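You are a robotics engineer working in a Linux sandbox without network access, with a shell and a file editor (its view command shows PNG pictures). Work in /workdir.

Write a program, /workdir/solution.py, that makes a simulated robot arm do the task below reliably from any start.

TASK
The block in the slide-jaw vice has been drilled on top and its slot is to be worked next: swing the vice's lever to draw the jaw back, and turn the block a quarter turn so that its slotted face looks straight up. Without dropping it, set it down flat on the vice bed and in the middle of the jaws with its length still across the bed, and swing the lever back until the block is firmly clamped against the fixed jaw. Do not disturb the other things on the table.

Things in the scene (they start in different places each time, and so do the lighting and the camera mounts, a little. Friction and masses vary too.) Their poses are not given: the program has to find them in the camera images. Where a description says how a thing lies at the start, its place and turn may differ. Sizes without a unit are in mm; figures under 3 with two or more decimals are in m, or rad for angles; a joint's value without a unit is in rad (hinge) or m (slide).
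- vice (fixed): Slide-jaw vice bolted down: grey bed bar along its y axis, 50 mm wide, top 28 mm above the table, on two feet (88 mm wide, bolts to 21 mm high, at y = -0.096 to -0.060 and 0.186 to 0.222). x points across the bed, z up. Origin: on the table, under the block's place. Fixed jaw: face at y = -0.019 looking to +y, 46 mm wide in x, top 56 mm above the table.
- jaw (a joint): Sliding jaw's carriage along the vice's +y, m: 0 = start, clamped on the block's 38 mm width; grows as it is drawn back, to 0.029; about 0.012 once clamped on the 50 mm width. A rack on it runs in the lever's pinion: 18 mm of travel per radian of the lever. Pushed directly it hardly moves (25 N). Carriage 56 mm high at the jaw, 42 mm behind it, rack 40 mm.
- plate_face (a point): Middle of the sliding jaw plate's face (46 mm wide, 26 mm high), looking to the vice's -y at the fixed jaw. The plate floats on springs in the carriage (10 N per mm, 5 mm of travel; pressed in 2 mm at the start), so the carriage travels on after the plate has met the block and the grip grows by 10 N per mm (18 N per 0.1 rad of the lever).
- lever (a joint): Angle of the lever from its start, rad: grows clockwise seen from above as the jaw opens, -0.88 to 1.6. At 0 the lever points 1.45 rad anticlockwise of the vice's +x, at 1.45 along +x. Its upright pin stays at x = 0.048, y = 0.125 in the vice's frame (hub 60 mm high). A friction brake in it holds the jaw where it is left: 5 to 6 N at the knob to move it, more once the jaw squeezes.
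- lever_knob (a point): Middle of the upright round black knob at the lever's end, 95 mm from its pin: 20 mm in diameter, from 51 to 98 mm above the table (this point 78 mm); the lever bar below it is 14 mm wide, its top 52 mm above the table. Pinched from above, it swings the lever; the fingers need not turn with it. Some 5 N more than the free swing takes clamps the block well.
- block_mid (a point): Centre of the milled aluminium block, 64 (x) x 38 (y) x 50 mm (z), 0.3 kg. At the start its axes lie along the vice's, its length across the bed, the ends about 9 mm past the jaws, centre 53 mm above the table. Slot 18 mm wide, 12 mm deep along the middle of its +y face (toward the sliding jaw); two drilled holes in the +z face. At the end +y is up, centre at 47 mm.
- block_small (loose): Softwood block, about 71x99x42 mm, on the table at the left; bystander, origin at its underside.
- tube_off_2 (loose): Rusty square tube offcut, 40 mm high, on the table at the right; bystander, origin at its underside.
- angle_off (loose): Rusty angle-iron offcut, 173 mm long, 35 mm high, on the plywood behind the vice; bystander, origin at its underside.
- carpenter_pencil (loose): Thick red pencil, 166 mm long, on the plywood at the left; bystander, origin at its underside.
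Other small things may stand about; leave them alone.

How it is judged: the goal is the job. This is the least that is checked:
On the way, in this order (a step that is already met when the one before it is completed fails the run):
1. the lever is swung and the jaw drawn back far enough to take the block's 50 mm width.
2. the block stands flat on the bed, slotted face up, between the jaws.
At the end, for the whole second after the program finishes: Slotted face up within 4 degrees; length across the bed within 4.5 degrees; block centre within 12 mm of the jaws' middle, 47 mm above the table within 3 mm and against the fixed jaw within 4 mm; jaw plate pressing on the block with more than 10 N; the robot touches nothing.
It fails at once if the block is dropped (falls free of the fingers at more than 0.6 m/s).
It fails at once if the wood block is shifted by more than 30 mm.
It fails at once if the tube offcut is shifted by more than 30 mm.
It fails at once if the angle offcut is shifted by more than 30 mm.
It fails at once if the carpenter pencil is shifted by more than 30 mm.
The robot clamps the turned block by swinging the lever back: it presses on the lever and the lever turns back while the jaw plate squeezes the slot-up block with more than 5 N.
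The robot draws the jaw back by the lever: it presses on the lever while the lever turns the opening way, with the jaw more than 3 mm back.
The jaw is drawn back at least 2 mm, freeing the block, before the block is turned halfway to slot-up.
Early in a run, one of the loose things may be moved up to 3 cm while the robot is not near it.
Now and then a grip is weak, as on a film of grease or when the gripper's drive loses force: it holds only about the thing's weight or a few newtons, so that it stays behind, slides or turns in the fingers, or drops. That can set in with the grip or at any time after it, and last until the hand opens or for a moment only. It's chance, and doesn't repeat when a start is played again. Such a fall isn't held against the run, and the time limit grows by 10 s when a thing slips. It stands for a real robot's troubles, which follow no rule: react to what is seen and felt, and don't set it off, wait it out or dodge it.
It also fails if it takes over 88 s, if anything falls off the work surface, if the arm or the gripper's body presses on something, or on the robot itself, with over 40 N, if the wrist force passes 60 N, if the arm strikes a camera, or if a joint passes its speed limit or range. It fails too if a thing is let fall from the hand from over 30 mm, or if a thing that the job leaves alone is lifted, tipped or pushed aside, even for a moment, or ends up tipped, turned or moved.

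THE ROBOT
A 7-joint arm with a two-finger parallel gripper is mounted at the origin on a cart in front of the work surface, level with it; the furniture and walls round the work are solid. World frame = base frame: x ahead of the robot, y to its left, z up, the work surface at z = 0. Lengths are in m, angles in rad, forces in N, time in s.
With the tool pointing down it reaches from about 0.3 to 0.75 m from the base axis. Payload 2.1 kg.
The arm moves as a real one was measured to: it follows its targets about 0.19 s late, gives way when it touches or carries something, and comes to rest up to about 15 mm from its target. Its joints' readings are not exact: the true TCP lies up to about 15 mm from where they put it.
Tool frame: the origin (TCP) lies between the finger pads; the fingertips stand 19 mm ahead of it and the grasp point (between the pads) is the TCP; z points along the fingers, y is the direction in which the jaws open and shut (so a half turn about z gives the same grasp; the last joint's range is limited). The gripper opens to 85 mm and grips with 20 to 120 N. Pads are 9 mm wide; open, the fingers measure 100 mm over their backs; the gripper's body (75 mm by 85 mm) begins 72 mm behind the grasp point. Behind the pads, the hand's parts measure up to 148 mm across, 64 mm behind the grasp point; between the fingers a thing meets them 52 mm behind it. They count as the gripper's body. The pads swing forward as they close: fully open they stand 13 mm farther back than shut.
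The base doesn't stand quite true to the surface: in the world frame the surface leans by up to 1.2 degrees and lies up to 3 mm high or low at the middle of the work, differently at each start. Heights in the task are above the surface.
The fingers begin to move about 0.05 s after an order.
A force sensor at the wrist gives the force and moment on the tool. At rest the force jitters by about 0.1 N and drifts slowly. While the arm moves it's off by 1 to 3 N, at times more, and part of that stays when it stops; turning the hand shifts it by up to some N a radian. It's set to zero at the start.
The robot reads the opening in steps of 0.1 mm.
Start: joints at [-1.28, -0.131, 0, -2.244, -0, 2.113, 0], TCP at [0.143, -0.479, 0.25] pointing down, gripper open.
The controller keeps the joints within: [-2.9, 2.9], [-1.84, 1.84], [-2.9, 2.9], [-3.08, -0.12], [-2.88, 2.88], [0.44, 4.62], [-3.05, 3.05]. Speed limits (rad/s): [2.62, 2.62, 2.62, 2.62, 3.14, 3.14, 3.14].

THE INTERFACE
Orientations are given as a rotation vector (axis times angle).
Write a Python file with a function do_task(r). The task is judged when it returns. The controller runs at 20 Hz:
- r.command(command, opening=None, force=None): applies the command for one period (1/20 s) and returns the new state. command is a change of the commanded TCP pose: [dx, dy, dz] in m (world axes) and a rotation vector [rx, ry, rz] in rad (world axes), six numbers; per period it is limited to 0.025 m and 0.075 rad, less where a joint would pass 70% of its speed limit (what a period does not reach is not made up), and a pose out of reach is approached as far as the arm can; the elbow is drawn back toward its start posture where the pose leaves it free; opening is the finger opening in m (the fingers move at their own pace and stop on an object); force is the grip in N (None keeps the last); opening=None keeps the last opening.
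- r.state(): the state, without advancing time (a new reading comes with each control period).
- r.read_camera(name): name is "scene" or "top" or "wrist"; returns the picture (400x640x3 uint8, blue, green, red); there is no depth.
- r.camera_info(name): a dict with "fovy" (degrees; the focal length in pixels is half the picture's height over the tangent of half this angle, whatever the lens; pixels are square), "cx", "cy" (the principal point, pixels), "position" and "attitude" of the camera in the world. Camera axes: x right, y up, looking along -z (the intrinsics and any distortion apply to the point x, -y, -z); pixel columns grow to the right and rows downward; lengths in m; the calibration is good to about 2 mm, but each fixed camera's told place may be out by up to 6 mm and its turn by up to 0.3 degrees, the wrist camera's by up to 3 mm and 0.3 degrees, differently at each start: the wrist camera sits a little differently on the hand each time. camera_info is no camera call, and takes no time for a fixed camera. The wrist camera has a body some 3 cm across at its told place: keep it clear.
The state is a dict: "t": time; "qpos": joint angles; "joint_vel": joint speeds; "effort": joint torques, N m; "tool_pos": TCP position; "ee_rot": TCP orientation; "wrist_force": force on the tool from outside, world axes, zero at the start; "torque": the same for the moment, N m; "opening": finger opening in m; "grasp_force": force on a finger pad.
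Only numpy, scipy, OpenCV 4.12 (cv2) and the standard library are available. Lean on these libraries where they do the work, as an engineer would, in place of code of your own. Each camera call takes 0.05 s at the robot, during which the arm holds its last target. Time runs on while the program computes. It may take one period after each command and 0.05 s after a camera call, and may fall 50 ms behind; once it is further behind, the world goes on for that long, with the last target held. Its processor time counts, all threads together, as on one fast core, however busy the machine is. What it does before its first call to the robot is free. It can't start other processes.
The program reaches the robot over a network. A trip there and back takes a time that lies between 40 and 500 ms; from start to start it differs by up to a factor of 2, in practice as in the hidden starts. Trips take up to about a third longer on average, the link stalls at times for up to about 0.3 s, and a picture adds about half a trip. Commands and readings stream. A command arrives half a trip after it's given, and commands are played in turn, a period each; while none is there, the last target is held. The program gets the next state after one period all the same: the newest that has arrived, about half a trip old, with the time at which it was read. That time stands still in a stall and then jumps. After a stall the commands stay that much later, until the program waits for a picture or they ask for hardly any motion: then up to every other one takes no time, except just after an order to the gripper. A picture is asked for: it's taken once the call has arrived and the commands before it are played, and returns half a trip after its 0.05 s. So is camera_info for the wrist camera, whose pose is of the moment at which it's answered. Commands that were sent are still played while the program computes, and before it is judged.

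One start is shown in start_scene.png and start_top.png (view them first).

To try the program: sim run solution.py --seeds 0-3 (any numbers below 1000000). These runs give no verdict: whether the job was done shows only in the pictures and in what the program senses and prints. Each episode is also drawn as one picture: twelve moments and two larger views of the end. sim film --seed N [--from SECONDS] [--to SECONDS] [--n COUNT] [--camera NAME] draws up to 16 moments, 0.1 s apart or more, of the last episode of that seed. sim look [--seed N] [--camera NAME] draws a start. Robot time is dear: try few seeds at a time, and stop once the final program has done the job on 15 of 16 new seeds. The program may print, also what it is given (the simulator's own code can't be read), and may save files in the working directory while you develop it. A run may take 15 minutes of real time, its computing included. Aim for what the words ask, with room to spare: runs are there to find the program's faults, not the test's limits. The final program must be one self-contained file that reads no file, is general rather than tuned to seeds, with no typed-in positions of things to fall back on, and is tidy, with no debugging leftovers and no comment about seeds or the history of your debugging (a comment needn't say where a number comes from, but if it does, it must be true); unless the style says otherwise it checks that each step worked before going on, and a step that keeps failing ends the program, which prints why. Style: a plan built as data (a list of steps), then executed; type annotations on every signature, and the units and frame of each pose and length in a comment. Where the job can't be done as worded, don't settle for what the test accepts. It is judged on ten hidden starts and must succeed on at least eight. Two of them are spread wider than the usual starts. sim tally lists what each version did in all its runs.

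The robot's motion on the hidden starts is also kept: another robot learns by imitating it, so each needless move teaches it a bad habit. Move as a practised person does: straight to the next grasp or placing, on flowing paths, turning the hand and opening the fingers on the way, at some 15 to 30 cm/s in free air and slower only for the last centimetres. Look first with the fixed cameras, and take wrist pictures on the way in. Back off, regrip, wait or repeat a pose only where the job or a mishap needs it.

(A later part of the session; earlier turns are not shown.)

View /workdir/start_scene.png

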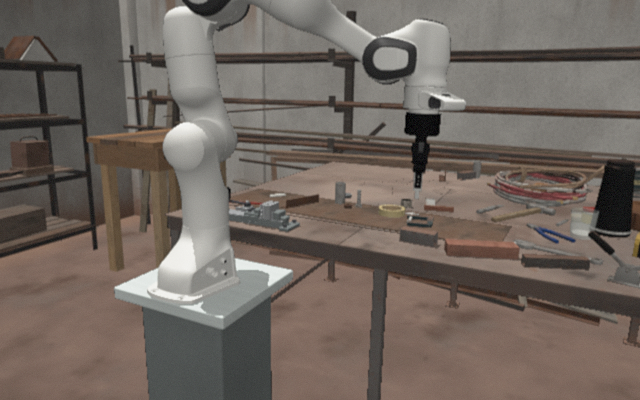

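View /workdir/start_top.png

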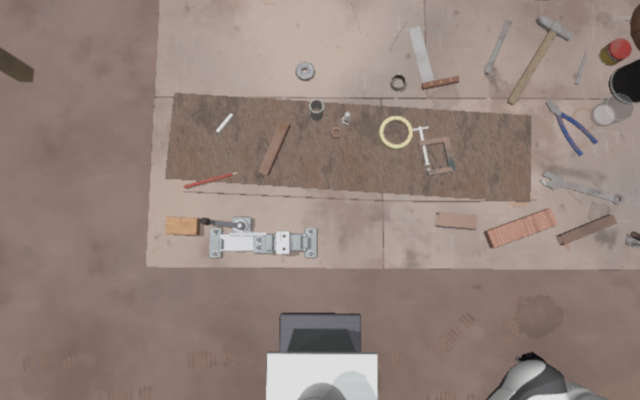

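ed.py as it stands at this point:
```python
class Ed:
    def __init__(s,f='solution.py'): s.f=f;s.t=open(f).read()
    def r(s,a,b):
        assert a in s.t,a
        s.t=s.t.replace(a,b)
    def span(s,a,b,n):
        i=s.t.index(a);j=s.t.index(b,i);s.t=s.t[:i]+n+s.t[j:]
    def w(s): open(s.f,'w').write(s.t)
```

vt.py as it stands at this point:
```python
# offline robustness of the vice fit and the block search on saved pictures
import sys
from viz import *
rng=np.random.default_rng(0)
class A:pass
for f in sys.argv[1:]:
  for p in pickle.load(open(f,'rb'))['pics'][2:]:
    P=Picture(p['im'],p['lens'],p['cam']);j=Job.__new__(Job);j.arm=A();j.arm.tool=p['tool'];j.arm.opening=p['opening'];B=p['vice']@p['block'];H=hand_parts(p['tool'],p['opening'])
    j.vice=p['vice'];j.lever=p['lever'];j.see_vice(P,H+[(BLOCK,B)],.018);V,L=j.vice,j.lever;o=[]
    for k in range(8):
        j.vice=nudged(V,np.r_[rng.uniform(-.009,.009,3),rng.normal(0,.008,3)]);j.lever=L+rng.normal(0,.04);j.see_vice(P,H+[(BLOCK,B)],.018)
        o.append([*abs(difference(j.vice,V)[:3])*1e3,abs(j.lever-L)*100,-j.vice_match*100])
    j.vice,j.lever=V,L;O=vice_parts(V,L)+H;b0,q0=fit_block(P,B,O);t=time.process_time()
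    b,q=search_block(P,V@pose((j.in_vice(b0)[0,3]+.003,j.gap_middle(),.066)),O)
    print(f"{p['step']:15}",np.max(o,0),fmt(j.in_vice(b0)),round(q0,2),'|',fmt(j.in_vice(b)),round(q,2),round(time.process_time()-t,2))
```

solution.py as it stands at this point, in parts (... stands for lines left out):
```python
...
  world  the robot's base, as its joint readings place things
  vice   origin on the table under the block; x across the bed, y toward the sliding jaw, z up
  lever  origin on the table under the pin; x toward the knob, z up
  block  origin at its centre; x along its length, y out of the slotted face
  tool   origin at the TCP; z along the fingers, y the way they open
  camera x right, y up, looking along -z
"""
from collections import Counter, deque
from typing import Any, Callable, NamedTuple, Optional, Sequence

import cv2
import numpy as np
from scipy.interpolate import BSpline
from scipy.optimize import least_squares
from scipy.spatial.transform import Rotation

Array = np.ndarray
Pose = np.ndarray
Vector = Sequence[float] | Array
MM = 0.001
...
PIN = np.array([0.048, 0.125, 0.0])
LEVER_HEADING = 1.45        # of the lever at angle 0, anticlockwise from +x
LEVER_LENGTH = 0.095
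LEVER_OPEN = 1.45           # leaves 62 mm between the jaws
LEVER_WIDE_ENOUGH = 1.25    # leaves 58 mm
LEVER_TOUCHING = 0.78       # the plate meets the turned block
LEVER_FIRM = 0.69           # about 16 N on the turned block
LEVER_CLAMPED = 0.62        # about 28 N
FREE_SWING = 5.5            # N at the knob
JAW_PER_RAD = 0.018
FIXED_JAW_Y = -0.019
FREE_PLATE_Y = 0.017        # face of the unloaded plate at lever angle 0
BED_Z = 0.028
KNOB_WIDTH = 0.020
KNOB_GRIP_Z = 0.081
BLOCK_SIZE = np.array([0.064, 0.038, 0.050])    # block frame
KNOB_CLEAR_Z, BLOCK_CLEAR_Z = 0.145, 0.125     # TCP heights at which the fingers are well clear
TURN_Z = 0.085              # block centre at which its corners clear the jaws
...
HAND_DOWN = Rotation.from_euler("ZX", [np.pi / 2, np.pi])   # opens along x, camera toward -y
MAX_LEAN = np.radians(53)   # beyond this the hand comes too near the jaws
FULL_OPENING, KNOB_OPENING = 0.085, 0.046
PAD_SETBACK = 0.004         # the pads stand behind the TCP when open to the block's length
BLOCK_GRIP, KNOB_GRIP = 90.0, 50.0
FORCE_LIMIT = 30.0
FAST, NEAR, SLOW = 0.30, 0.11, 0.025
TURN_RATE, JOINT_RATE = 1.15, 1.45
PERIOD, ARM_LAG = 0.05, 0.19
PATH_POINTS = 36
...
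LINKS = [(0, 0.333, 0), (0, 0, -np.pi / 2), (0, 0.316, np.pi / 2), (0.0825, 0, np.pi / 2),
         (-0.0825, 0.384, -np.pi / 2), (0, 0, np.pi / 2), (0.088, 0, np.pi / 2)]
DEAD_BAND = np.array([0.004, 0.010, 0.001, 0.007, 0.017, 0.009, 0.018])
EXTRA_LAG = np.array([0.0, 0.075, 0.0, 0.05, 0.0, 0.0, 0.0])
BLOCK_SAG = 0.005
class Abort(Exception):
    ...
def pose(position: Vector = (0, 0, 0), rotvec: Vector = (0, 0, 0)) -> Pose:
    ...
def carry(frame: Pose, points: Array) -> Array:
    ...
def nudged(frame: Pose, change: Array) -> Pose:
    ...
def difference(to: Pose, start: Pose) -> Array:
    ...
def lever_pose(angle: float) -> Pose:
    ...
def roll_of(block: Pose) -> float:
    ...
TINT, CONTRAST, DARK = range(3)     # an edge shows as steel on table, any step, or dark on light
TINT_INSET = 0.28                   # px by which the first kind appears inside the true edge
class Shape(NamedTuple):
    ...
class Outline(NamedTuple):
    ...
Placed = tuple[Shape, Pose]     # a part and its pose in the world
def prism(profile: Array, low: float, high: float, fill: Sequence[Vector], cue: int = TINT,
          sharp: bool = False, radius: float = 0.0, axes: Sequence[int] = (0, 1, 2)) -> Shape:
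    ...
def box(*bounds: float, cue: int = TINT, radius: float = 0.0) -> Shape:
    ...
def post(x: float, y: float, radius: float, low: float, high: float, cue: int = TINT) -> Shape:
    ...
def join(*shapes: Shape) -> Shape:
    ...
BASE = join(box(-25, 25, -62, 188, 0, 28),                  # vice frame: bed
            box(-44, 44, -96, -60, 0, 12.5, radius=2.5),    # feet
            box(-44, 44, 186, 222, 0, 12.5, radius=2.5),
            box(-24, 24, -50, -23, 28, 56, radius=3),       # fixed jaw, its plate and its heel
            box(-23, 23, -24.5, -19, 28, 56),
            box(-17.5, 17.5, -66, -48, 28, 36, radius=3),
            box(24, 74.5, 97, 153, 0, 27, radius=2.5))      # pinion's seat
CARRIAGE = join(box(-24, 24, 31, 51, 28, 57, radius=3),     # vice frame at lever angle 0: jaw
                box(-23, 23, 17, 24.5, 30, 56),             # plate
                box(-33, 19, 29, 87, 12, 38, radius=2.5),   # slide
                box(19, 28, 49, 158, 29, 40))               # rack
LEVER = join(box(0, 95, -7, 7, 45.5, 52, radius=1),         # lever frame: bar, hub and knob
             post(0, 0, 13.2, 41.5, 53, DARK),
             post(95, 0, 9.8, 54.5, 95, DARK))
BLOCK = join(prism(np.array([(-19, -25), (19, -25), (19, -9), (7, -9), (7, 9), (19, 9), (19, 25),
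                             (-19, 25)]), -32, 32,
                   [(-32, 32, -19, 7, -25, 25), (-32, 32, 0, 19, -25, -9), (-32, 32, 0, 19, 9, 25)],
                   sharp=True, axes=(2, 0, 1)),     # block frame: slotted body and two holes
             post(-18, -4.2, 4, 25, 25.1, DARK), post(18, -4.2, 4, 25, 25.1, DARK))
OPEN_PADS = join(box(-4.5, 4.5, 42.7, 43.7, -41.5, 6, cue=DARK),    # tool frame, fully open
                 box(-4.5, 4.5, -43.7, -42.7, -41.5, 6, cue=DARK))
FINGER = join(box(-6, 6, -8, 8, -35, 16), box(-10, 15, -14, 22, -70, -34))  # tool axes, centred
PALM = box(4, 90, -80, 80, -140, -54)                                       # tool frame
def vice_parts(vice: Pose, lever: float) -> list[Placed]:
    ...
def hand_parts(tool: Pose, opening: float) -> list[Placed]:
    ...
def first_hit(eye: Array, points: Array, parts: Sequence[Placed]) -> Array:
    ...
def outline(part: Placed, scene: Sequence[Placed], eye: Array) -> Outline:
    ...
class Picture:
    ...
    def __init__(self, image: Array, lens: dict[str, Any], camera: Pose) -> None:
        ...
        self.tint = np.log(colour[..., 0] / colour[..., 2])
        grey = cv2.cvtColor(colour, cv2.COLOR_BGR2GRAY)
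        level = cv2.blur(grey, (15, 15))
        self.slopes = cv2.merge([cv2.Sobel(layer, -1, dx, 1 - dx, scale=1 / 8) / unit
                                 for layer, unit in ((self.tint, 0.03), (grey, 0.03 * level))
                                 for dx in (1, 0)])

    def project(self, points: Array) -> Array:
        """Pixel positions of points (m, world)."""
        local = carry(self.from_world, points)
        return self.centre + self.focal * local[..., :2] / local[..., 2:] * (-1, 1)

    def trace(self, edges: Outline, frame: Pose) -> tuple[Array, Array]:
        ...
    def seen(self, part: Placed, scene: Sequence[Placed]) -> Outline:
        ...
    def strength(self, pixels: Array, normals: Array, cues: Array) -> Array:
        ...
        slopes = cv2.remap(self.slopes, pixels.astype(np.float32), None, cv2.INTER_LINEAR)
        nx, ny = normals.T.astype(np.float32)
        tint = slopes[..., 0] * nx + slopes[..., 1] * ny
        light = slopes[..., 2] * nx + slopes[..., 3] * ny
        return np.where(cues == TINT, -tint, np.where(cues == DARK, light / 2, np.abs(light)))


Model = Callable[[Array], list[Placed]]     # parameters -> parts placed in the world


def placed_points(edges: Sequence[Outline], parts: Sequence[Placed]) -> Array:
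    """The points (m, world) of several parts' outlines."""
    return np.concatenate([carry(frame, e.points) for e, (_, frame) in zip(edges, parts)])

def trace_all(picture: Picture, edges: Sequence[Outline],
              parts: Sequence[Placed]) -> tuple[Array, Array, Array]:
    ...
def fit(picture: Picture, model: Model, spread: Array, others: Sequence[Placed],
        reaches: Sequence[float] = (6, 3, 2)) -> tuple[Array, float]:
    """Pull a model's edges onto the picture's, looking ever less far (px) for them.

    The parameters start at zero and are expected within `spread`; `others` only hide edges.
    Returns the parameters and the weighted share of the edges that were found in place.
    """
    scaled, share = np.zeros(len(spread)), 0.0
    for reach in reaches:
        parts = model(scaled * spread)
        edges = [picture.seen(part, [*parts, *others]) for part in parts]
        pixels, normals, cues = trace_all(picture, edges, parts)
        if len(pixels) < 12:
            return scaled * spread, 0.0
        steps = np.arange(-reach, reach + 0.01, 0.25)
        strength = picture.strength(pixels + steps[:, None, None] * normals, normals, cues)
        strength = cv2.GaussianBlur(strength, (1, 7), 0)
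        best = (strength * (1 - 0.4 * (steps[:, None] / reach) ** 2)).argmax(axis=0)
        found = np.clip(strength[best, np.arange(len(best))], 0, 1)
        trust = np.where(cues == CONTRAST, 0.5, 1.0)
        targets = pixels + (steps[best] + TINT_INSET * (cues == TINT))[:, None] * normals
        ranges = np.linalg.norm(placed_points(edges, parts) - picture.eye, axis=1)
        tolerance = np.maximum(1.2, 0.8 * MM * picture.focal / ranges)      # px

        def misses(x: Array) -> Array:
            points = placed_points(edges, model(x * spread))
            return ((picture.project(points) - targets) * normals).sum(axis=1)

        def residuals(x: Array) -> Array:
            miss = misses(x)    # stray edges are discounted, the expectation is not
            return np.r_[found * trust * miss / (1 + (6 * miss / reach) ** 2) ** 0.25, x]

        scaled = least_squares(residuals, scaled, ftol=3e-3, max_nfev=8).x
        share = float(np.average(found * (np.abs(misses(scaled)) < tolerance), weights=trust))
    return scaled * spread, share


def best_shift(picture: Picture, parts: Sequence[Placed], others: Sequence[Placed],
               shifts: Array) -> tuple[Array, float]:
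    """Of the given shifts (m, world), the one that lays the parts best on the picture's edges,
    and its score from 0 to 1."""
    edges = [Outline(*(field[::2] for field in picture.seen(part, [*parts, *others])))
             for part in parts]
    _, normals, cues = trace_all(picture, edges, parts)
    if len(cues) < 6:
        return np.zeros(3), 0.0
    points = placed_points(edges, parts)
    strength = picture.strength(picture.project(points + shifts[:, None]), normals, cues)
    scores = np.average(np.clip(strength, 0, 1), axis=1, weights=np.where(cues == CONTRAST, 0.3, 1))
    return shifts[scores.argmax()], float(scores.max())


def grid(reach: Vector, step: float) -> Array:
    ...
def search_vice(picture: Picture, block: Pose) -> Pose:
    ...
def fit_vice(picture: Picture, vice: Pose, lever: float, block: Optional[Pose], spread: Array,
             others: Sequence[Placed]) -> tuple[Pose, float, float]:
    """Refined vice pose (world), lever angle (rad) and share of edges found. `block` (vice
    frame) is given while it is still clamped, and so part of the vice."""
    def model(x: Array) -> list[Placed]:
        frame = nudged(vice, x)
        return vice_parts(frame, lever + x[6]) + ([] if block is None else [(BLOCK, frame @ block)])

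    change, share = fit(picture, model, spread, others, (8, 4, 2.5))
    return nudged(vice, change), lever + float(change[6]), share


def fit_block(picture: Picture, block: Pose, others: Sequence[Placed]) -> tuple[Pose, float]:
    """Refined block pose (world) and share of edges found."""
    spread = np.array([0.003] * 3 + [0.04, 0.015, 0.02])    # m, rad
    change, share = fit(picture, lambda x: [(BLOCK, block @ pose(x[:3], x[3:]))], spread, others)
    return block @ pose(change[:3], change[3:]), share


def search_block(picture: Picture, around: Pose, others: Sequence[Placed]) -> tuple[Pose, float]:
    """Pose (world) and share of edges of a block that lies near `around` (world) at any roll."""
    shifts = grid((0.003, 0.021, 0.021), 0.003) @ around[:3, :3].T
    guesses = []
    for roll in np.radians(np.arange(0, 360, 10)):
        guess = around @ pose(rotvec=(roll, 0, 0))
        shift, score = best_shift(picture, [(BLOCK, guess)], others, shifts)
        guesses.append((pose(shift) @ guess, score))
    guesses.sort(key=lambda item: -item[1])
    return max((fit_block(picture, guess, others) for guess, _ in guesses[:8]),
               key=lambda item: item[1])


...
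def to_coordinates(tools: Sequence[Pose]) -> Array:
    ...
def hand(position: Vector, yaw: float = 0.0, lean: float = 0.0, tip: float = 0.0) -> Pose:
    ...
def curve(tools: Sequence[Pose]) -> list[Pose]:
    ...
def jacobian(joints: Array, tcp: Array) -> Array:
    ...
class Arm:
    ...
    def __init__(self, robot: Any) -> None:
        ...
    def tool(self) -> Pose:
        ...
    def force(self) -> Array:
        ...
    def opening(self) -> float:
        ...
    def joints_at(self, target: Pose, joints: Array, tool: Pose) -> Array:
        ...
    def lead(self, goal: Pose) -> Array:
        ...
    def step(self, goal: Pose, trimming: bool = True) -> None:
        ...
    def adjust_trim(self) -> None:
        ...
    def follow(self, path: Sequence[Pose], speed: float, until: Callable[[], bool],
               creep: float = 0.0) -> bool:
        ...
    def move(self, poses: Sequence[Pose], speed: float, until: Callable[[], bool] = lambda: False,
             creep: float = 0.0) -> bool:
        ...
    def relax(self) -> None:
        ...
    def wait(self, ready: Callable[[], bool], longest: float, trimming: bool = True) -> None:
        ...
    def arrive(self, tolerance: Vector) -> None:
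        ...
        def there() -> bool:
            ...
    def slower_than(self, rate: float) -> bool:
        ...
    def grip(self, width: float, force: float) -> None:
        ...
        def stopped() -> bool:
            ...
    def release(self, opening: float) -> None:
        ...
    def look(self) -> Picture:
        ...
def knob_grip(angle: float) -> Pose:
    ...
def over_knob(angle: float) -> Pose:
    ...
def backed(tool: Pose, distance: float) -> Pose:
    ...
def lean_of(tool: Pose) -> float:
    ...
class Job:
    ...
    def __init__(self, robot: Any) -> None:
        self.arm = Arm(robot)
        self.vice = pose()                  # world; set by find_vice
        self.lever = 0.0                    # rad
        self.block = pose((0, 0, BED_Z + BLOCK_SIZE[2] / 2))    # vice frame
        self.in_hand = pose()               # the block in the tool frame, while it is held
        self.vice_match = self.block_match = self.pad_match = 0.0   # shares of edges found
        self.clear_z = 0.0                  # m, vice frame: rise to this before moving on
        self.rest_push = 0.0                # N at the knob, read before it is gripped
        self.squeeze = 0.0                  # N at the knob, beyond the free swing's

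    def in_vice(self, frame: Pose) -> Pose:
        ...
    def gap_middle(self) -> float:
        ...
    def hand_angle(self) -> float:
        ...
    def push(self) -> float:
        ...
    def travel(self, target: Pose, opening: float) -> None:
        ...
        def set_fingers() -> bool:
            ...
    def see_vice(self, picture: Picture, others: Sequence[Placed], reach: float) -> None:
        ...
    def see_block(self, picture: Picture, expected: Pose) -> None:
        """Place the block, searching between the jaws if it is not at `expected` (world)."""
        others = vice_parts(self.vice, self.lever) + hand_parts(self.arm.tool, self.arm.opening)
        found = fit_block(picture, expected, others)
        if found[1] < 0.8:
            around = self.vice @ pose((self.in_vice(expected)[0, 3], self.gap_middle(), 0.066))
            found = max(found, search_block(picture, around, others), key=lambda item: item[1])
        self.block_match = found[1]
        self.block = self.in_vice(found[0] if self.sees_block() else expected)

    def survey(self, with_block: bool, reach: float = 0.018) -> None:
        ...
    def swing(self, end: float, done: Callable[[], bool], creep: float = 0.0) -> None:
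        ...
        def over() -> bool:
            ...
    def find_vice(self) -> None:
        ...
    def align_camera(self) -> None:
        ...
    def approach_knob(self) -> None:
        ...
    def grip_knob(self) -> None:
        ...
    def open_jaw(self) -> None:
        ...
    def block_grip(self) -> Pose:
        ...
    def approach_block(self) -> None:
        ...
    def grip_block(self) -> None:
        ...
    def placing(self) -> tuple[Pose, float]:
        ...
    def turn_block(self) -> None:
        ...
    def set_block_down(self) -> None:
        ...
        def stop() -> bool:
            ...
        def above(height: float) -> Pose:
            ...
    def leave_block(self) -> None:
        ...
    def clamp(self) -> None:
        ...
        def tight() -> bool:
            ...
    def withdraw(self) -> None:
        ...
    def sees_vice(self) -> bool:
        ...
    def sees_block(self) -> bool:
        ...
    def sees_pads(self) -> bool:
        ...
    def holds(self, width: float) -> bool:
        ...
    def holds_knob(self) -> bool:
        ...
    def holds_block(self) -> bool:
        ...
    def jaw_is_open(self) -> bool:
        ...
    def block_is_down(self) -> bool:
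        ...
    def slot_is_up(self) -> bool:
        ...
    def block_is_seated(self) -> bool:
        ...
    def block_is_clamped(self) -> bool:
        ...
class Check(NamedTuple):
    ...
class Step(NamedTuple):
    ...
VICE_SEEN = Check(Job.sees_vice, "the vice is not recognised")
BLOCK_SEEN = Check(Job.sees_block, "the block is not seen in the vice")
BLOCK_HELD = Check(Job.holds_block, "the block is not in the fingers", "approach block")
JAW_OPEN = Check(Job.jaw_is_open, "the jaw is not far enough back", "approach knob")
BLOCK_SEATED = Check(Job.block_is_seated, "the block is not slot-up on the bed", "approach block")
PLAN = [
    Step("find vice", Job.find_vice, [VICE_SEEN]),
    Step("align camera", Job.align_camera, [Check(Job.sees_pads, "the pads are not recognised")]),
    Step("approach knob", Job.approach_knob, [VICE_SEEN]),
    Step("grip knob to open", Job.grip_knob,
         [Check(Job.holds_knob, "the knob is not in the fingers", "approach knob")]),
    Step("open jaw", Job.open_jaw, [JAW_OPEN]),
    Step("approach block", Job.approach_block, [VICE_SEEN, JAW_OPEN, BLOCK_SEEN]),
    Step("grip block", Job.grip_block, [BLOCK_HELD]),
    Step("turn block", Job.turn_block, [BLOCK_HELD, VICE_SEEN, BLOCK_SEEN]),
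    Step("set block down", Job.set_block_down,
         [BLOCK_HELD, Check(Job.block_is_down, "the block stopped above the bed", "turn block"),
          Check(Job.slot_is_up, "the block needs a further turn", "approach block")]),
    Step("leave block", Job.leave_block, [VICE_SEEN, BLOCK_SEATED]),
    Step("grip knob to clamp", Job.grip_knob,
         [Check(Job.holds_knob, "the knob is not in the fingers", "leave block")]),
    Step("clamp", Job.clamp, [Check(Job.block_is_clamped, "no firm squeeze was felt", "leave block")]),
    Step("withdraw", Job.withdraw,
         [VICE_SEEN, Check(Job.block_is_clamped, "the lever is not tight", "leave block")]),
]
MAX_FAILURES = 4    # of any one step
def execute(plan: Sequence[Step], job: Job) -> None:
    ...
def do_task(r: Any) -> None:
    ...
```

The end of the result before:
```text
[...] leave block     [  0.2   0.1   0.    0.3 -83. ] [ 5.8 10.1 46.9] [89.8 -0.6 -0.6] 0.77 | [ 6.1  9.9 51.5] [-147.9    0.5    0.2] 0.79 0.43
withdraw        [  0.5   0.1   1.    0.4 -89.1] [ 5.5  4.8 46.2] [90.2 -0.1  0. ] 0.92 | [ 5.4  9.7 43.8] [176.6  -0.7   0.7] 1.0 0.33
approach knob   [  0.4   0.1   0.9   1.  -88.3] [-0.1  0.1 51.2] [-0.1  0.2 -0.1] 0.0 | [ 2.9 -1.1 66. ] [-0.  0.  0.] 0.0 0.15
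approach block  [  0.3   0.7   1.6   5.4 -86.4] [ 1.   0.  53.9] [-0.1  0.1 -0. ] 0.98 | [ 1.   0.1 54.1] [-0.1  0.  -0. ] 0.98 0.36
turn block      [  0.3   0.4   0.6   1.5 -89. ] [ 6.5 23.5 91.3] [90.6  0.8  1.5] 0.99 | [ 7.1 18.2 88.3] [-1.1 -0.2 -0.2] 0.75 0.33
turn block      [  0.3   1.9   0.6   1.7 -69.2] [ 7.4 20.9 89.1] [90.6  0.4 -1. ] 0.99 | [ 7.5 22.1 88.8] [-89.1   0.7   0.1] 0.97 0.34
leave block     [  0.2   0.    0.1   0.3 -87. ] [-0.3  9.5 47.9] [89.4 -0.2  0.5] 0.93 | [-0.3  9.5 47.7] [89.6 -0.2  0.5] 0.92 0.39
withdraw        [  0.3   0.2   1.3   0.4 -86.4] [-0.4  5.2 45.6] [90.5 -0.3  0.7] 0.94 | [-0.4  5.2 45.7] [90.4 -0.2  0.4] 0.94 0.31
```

```bash
cd /workdir; python3 - <<'E'
from ed import Ed
e=Ed()
e.r('from collections import Counter, deque\n','from collections import Counter, deque\nfrom copy import copy\n')
e.r('''    def project(self''','''    def softened(self) -> "Picture":
        """The same picture with its edges spread out, for coarse searches."""
        soft = copy(self)
        soft.slopes = cv2.GaussianBlur(np.clip(self.slopes, -3, 3), (0, 0), 2)
        return soft

    def project(self''')
e.r('''Model = Callable''','''class Match(NamedTuple):
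    """How well a model's edges lie on a picture's."""
    share: float = 0.0      # of the edge samples that were found in place
    count: float = 0.0      # weighted number of samples in view

    @property
    def evidence(self) -> float:
        return (self.share - 0.55) * self.count


Model = Callable''')
e.r('reaches: Sequence[float] = (6, 3, 2)) -> tuple[Array, float]','reaches: Sequence[float] = (6, 3, 2)) -> tuple[Array, Match]')
e.r('    Returns the parameters and the weighted share of the edges that were found in place.\n','')
e.r('scaled, share = np.zeros(len(spread)), 0.0','scaled, match = np.zeros(len(spread)), Match()')
e.r('return scaled * spread, 0.0','return scaled * spread, Match()')
e.r('''        share = float(np.average(found * (np.abs(misses(scaled)) < tolerance), weights=trust))
    return scaled * spread, share''','''        in_place = found * (np.abs(misses(scaled)) < tolerance)
        match = Match(np.average(in_place, weights=trust), trust.sum())
    return scaled * spread, match''')
e.r('    and its score from 0 to 1."""','    and its score."""')
e.r('return np.zeros(3), 0.0','return np.zeros(3), -np.inf')
e.r('scores = np.average(np.clip(strength, 0, 1), axis=1, weights=np.where(cues == CONTRAST, 0.3, 1))','scores = (np.clip(strength, 0, 1) - 0.3) @ np.where(cues == CONTRAST, 0.3, 1)')
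e.r('tuple[Pose, float, float]','tuple[Pose, float, Match]')
e.r('lever angle (rad) and share of edges found. `block` (vice\n    frame) is given while','lever angle (rad) and their match. `block` (vice frame) is\n    given while')
e.r('change, share = fit(','change, match = fit(');e.r('float(change[6]), share','float(change[6]), match');e.r('change[3:]), share','change[3:]), match')
e.r('Sequence[Placed]) -> tuple[Pose, float]','Sequence[Placed]) -> tuple[Pose, Match]')
e.r('(world) and share of edges found.','(world) and its match.');e.r('(world) and share of edges of a','(world) and match of a')
e.r('[0.003] * 3 + [0.04, 0.015, 0.02]','[0.004] * 3 + [0.08, 0.02, 0.03]')
e.r('grid((0.003, 0.021, 0.021), 0.003) @ around[:3, :3].T\n    guesses = []','grid((0.003, 0.024, 0.024), 0.003) @ around[:3, :3].T\n    soft, guesses = picture.softened(), []')
e.r('best_shift(picture, [(BLOCK','best_shift(soft, [(BLOCK')
e.r('guesses[:8]),\n               key=lambda item: item[1])','guesses[:10]),\n               key=lambda item: item[1].evidence)')
e.span('        if found[1] < 0.8','        self.block_match = found','''        if found[1].share < 0.85:
            around = self.vice @ pose((self.in_vice(expected)[0, 3], self.gap_middle(), 0.070))
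            other = search_block(picture, around, others)
            if other[1].evidence > found[1].evidence + 5:
                found = other
''')
e.r('self.pad_match = 0.0   # shares of edges found','self.pad_match = Match()')
for k in('vice','block','pad'):e.r(f'self.{k}_match >',f'self.{k}_match.share >')
e.w()
e=Ed('tail.py');e.r('_match:','_match.share:');e.w()
e=Ed('vt.py');e.r('vice_match*','vice_match.share*');e.r('range(8)','range(3)');e.r('round(q0,2)','f"{q0.share:.2f} {q0.evidence:.0f}"');e.r('round(q,2)','f"{q.share:.2f} {q.evidence:.0f}"')
e.t+='''    if q0.share>.7:
      o=[]
      for k in range(6):
        j.see_block(P,b0@pose(rng.uniform(-1,1,3)*[.002,.008,.008],(rng.uniform(-.35,.35) if k else -np.pi/2,0,0)));d=difference(j.block,j.in_vice(b0));o.append([np.linalg.norm(d[:3])*1e3,np.degrees(d[3])])
      print('      ',np.array(o).T.round().tolist())
''';e.w()
E
OMP_NUM_THREADS=1 python3 vt.py data/[ab]_*.pkl
```

```text
approach knob   [  0.2   0.1   0.9   0.4 -94.8] [ 0.1 -0.  50.5] [ 0.1  0.1 -0. ] 0.00 -0 | [ 3.1 -1.  66. ] [ 0.  0. -0.] 0.00 -0 0.16
approach block  [  0.4   1.1   1.9   4.9 -85.2] [-0.6 -0.1 53.2] [-0.2  1.  -0.3] 0.99 55 | [-0.6  0.1 53.4] [ 0.   1.  -0.3] 1.00 57 0.44
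       [[0.0, 1.0, 0.0, 0.0, 0.0, 0.0], [0.0, -3.0, 0.0, 0.0, 0.0, -1.0]]
turn block      [  0.4   0.3   0.1   2.9 -81.2] [10.3 18.7 90.5] [90.4 -1.   3.6] 0.95 37 | [10.4 18.8 90.4] [90.4 -1.2  3.3] 0.95 37 0.4
       [[0.0, 0.0, 0.0, 0.0, 0.0, 0.0], [-0.0, -0.0, 0.0, 0.0, -0.0, -0.0]]
leave block     [  0.    0.    0.    0.1 -81.9] [ 4.7 -3.7 68.7] [59.6  0.6 -1.4] 0.65 9 | [ 3.4  6.7 47.2] [90.2  0.6 -0.4] 0.83 31 0.5
approach block  [  0.4   0.2   0.9   2.5 -81.8] [ 3.5 10.1 48.8] [100.    0.4   0.5] 0.96 44 | [ 3.6  7.4 48.4] [90.   0.3  0.3] 0.92 53 0.44
       [[3.0, 2.0, 0.0, 3.0, 2.0, 1.0], [-11.0, 3.0, 0.0, -10.0, -5.0, 4.0]]
turn block      [  0.5   0.2   0.7   8.3 -83.5] [-4.   3.6 80.8] [79.1 -2.  -1.3] 0.97 47 | [-4.1  3.5 81. ] [80.  -1.7 -1.2] 0.98 48 0.41
       [[0.0, 0.0, 0.0, 0.0, 0.0, 1.0], [1.0, 0.0, 1.0, -0.0, 1.0, 2.0]]
leave block     [  0.1   0.    0.    0.3 -84. ] [ 5.9 10.2 47.1] [89.8 -0.6 -0.6] 0.77 24 | [ 6.  10.4 47.5] [89.7 -0.5 -0.8] 0.77 24 0.5
       [[0.0, 2.0, 1.0, 36.0, 2.0, 2.0], [0.0, 0.0, -0.0, 53.0, 1.0, 0.0]]
withdraw        [  0.4   0.1   0.9   0.6 -91.7] [ 5.5  4.8 46.2] [90.2 -0.2  0.2] 0.91 14 | [ 5.5  8.9 41.7] [175.5  -0.6   0.9] 1.00 16 0.31
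       [[5.0, 33.0, 0.0, 47.0, 33.0, 1.0], [-88.0, 84.0, -0.0, 83.0, 84.0, 1.0]]
approach knob   [  0.2   0.1   0.8   0.5 -88.5] [-0.1  0.1 51.2] [-0.1  0.2 -0.1] 0.00 -0 | [ 2.9 -1.1 66. ] [-0.  0.  0.] 0.00 -0 0.16
approach block  [  0.3   1.    1.8   2.4 -83.9] [ 1.   0.1 54. ] [-0.1  0.1 -0. ] 0.98 54 | [ 1.   0.1 53.9] [ 0.1  0.1 -0.1] 0.98 55 0.44
       [[0.0, 0.0, 0.0, 0.0, 2.0, 0.0], [0.0, -0.0, 0.0, -0.0, -4.0, -0.0]]
turn block      [  0.3   0.5   0.4   1.6 -91.4] [ 6.5 23.4 91.3] [90.6  0.8  1.5] 0.99 43 | [ 6.7 23.7 91.3] [90.6  0.5  1.3] 0.99 43 0.42
       [[0.0, 0.0, 0.0, 0.0, 0.0, 0.0], [-0.0, 0.0, -0.0, -0.0, 0.0, 0.0]]
turn block      [  0.3   0.3   0.4   1.8 -90.1] [ 7.4 20.9 89.1] [90.6  0.4 -1. ] 0.99 43 | [ 7.3 20.7 89.1] [90.6  0.5 -0.9] 0.99 43 0.43
       [[0.0, 0.0, 0.0, 0.0, 0.0, 0.0], [0.0, -0.0, -0.0, 0.0, -0.0, -0.0]]
leave block     [  0.2   0.    0.1   0.3 -86.6] [-0.3  9.6 48. ] [89.5 -0.2  0.5] 0.93 46 | [-0.3  9.7 48.3] [89.1 -0.1  0.3] 0.95 48 0.46
       [[0.0, 0.0, 0.0, 0.0, 1.0, 0.0], [-0.0, 0.0, 0.0, -0.0, 1.0, -0.0]]
withdraw        [  0.3   0.1   0.6   0.3 -88.2] [-0.4  5.2 45.7] [90.5 -0.3  0.7] 0.94 31 | [-0.4  5.2 45.8] [90.5 -0.2  0.6] 0.94 31 0.37
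       [[1.0, 1.0, 0.0, 1.0, 0.0, 1.0], [-1.0, -1.0, 0.0, -2.0, -2.0, -1.0]]
```

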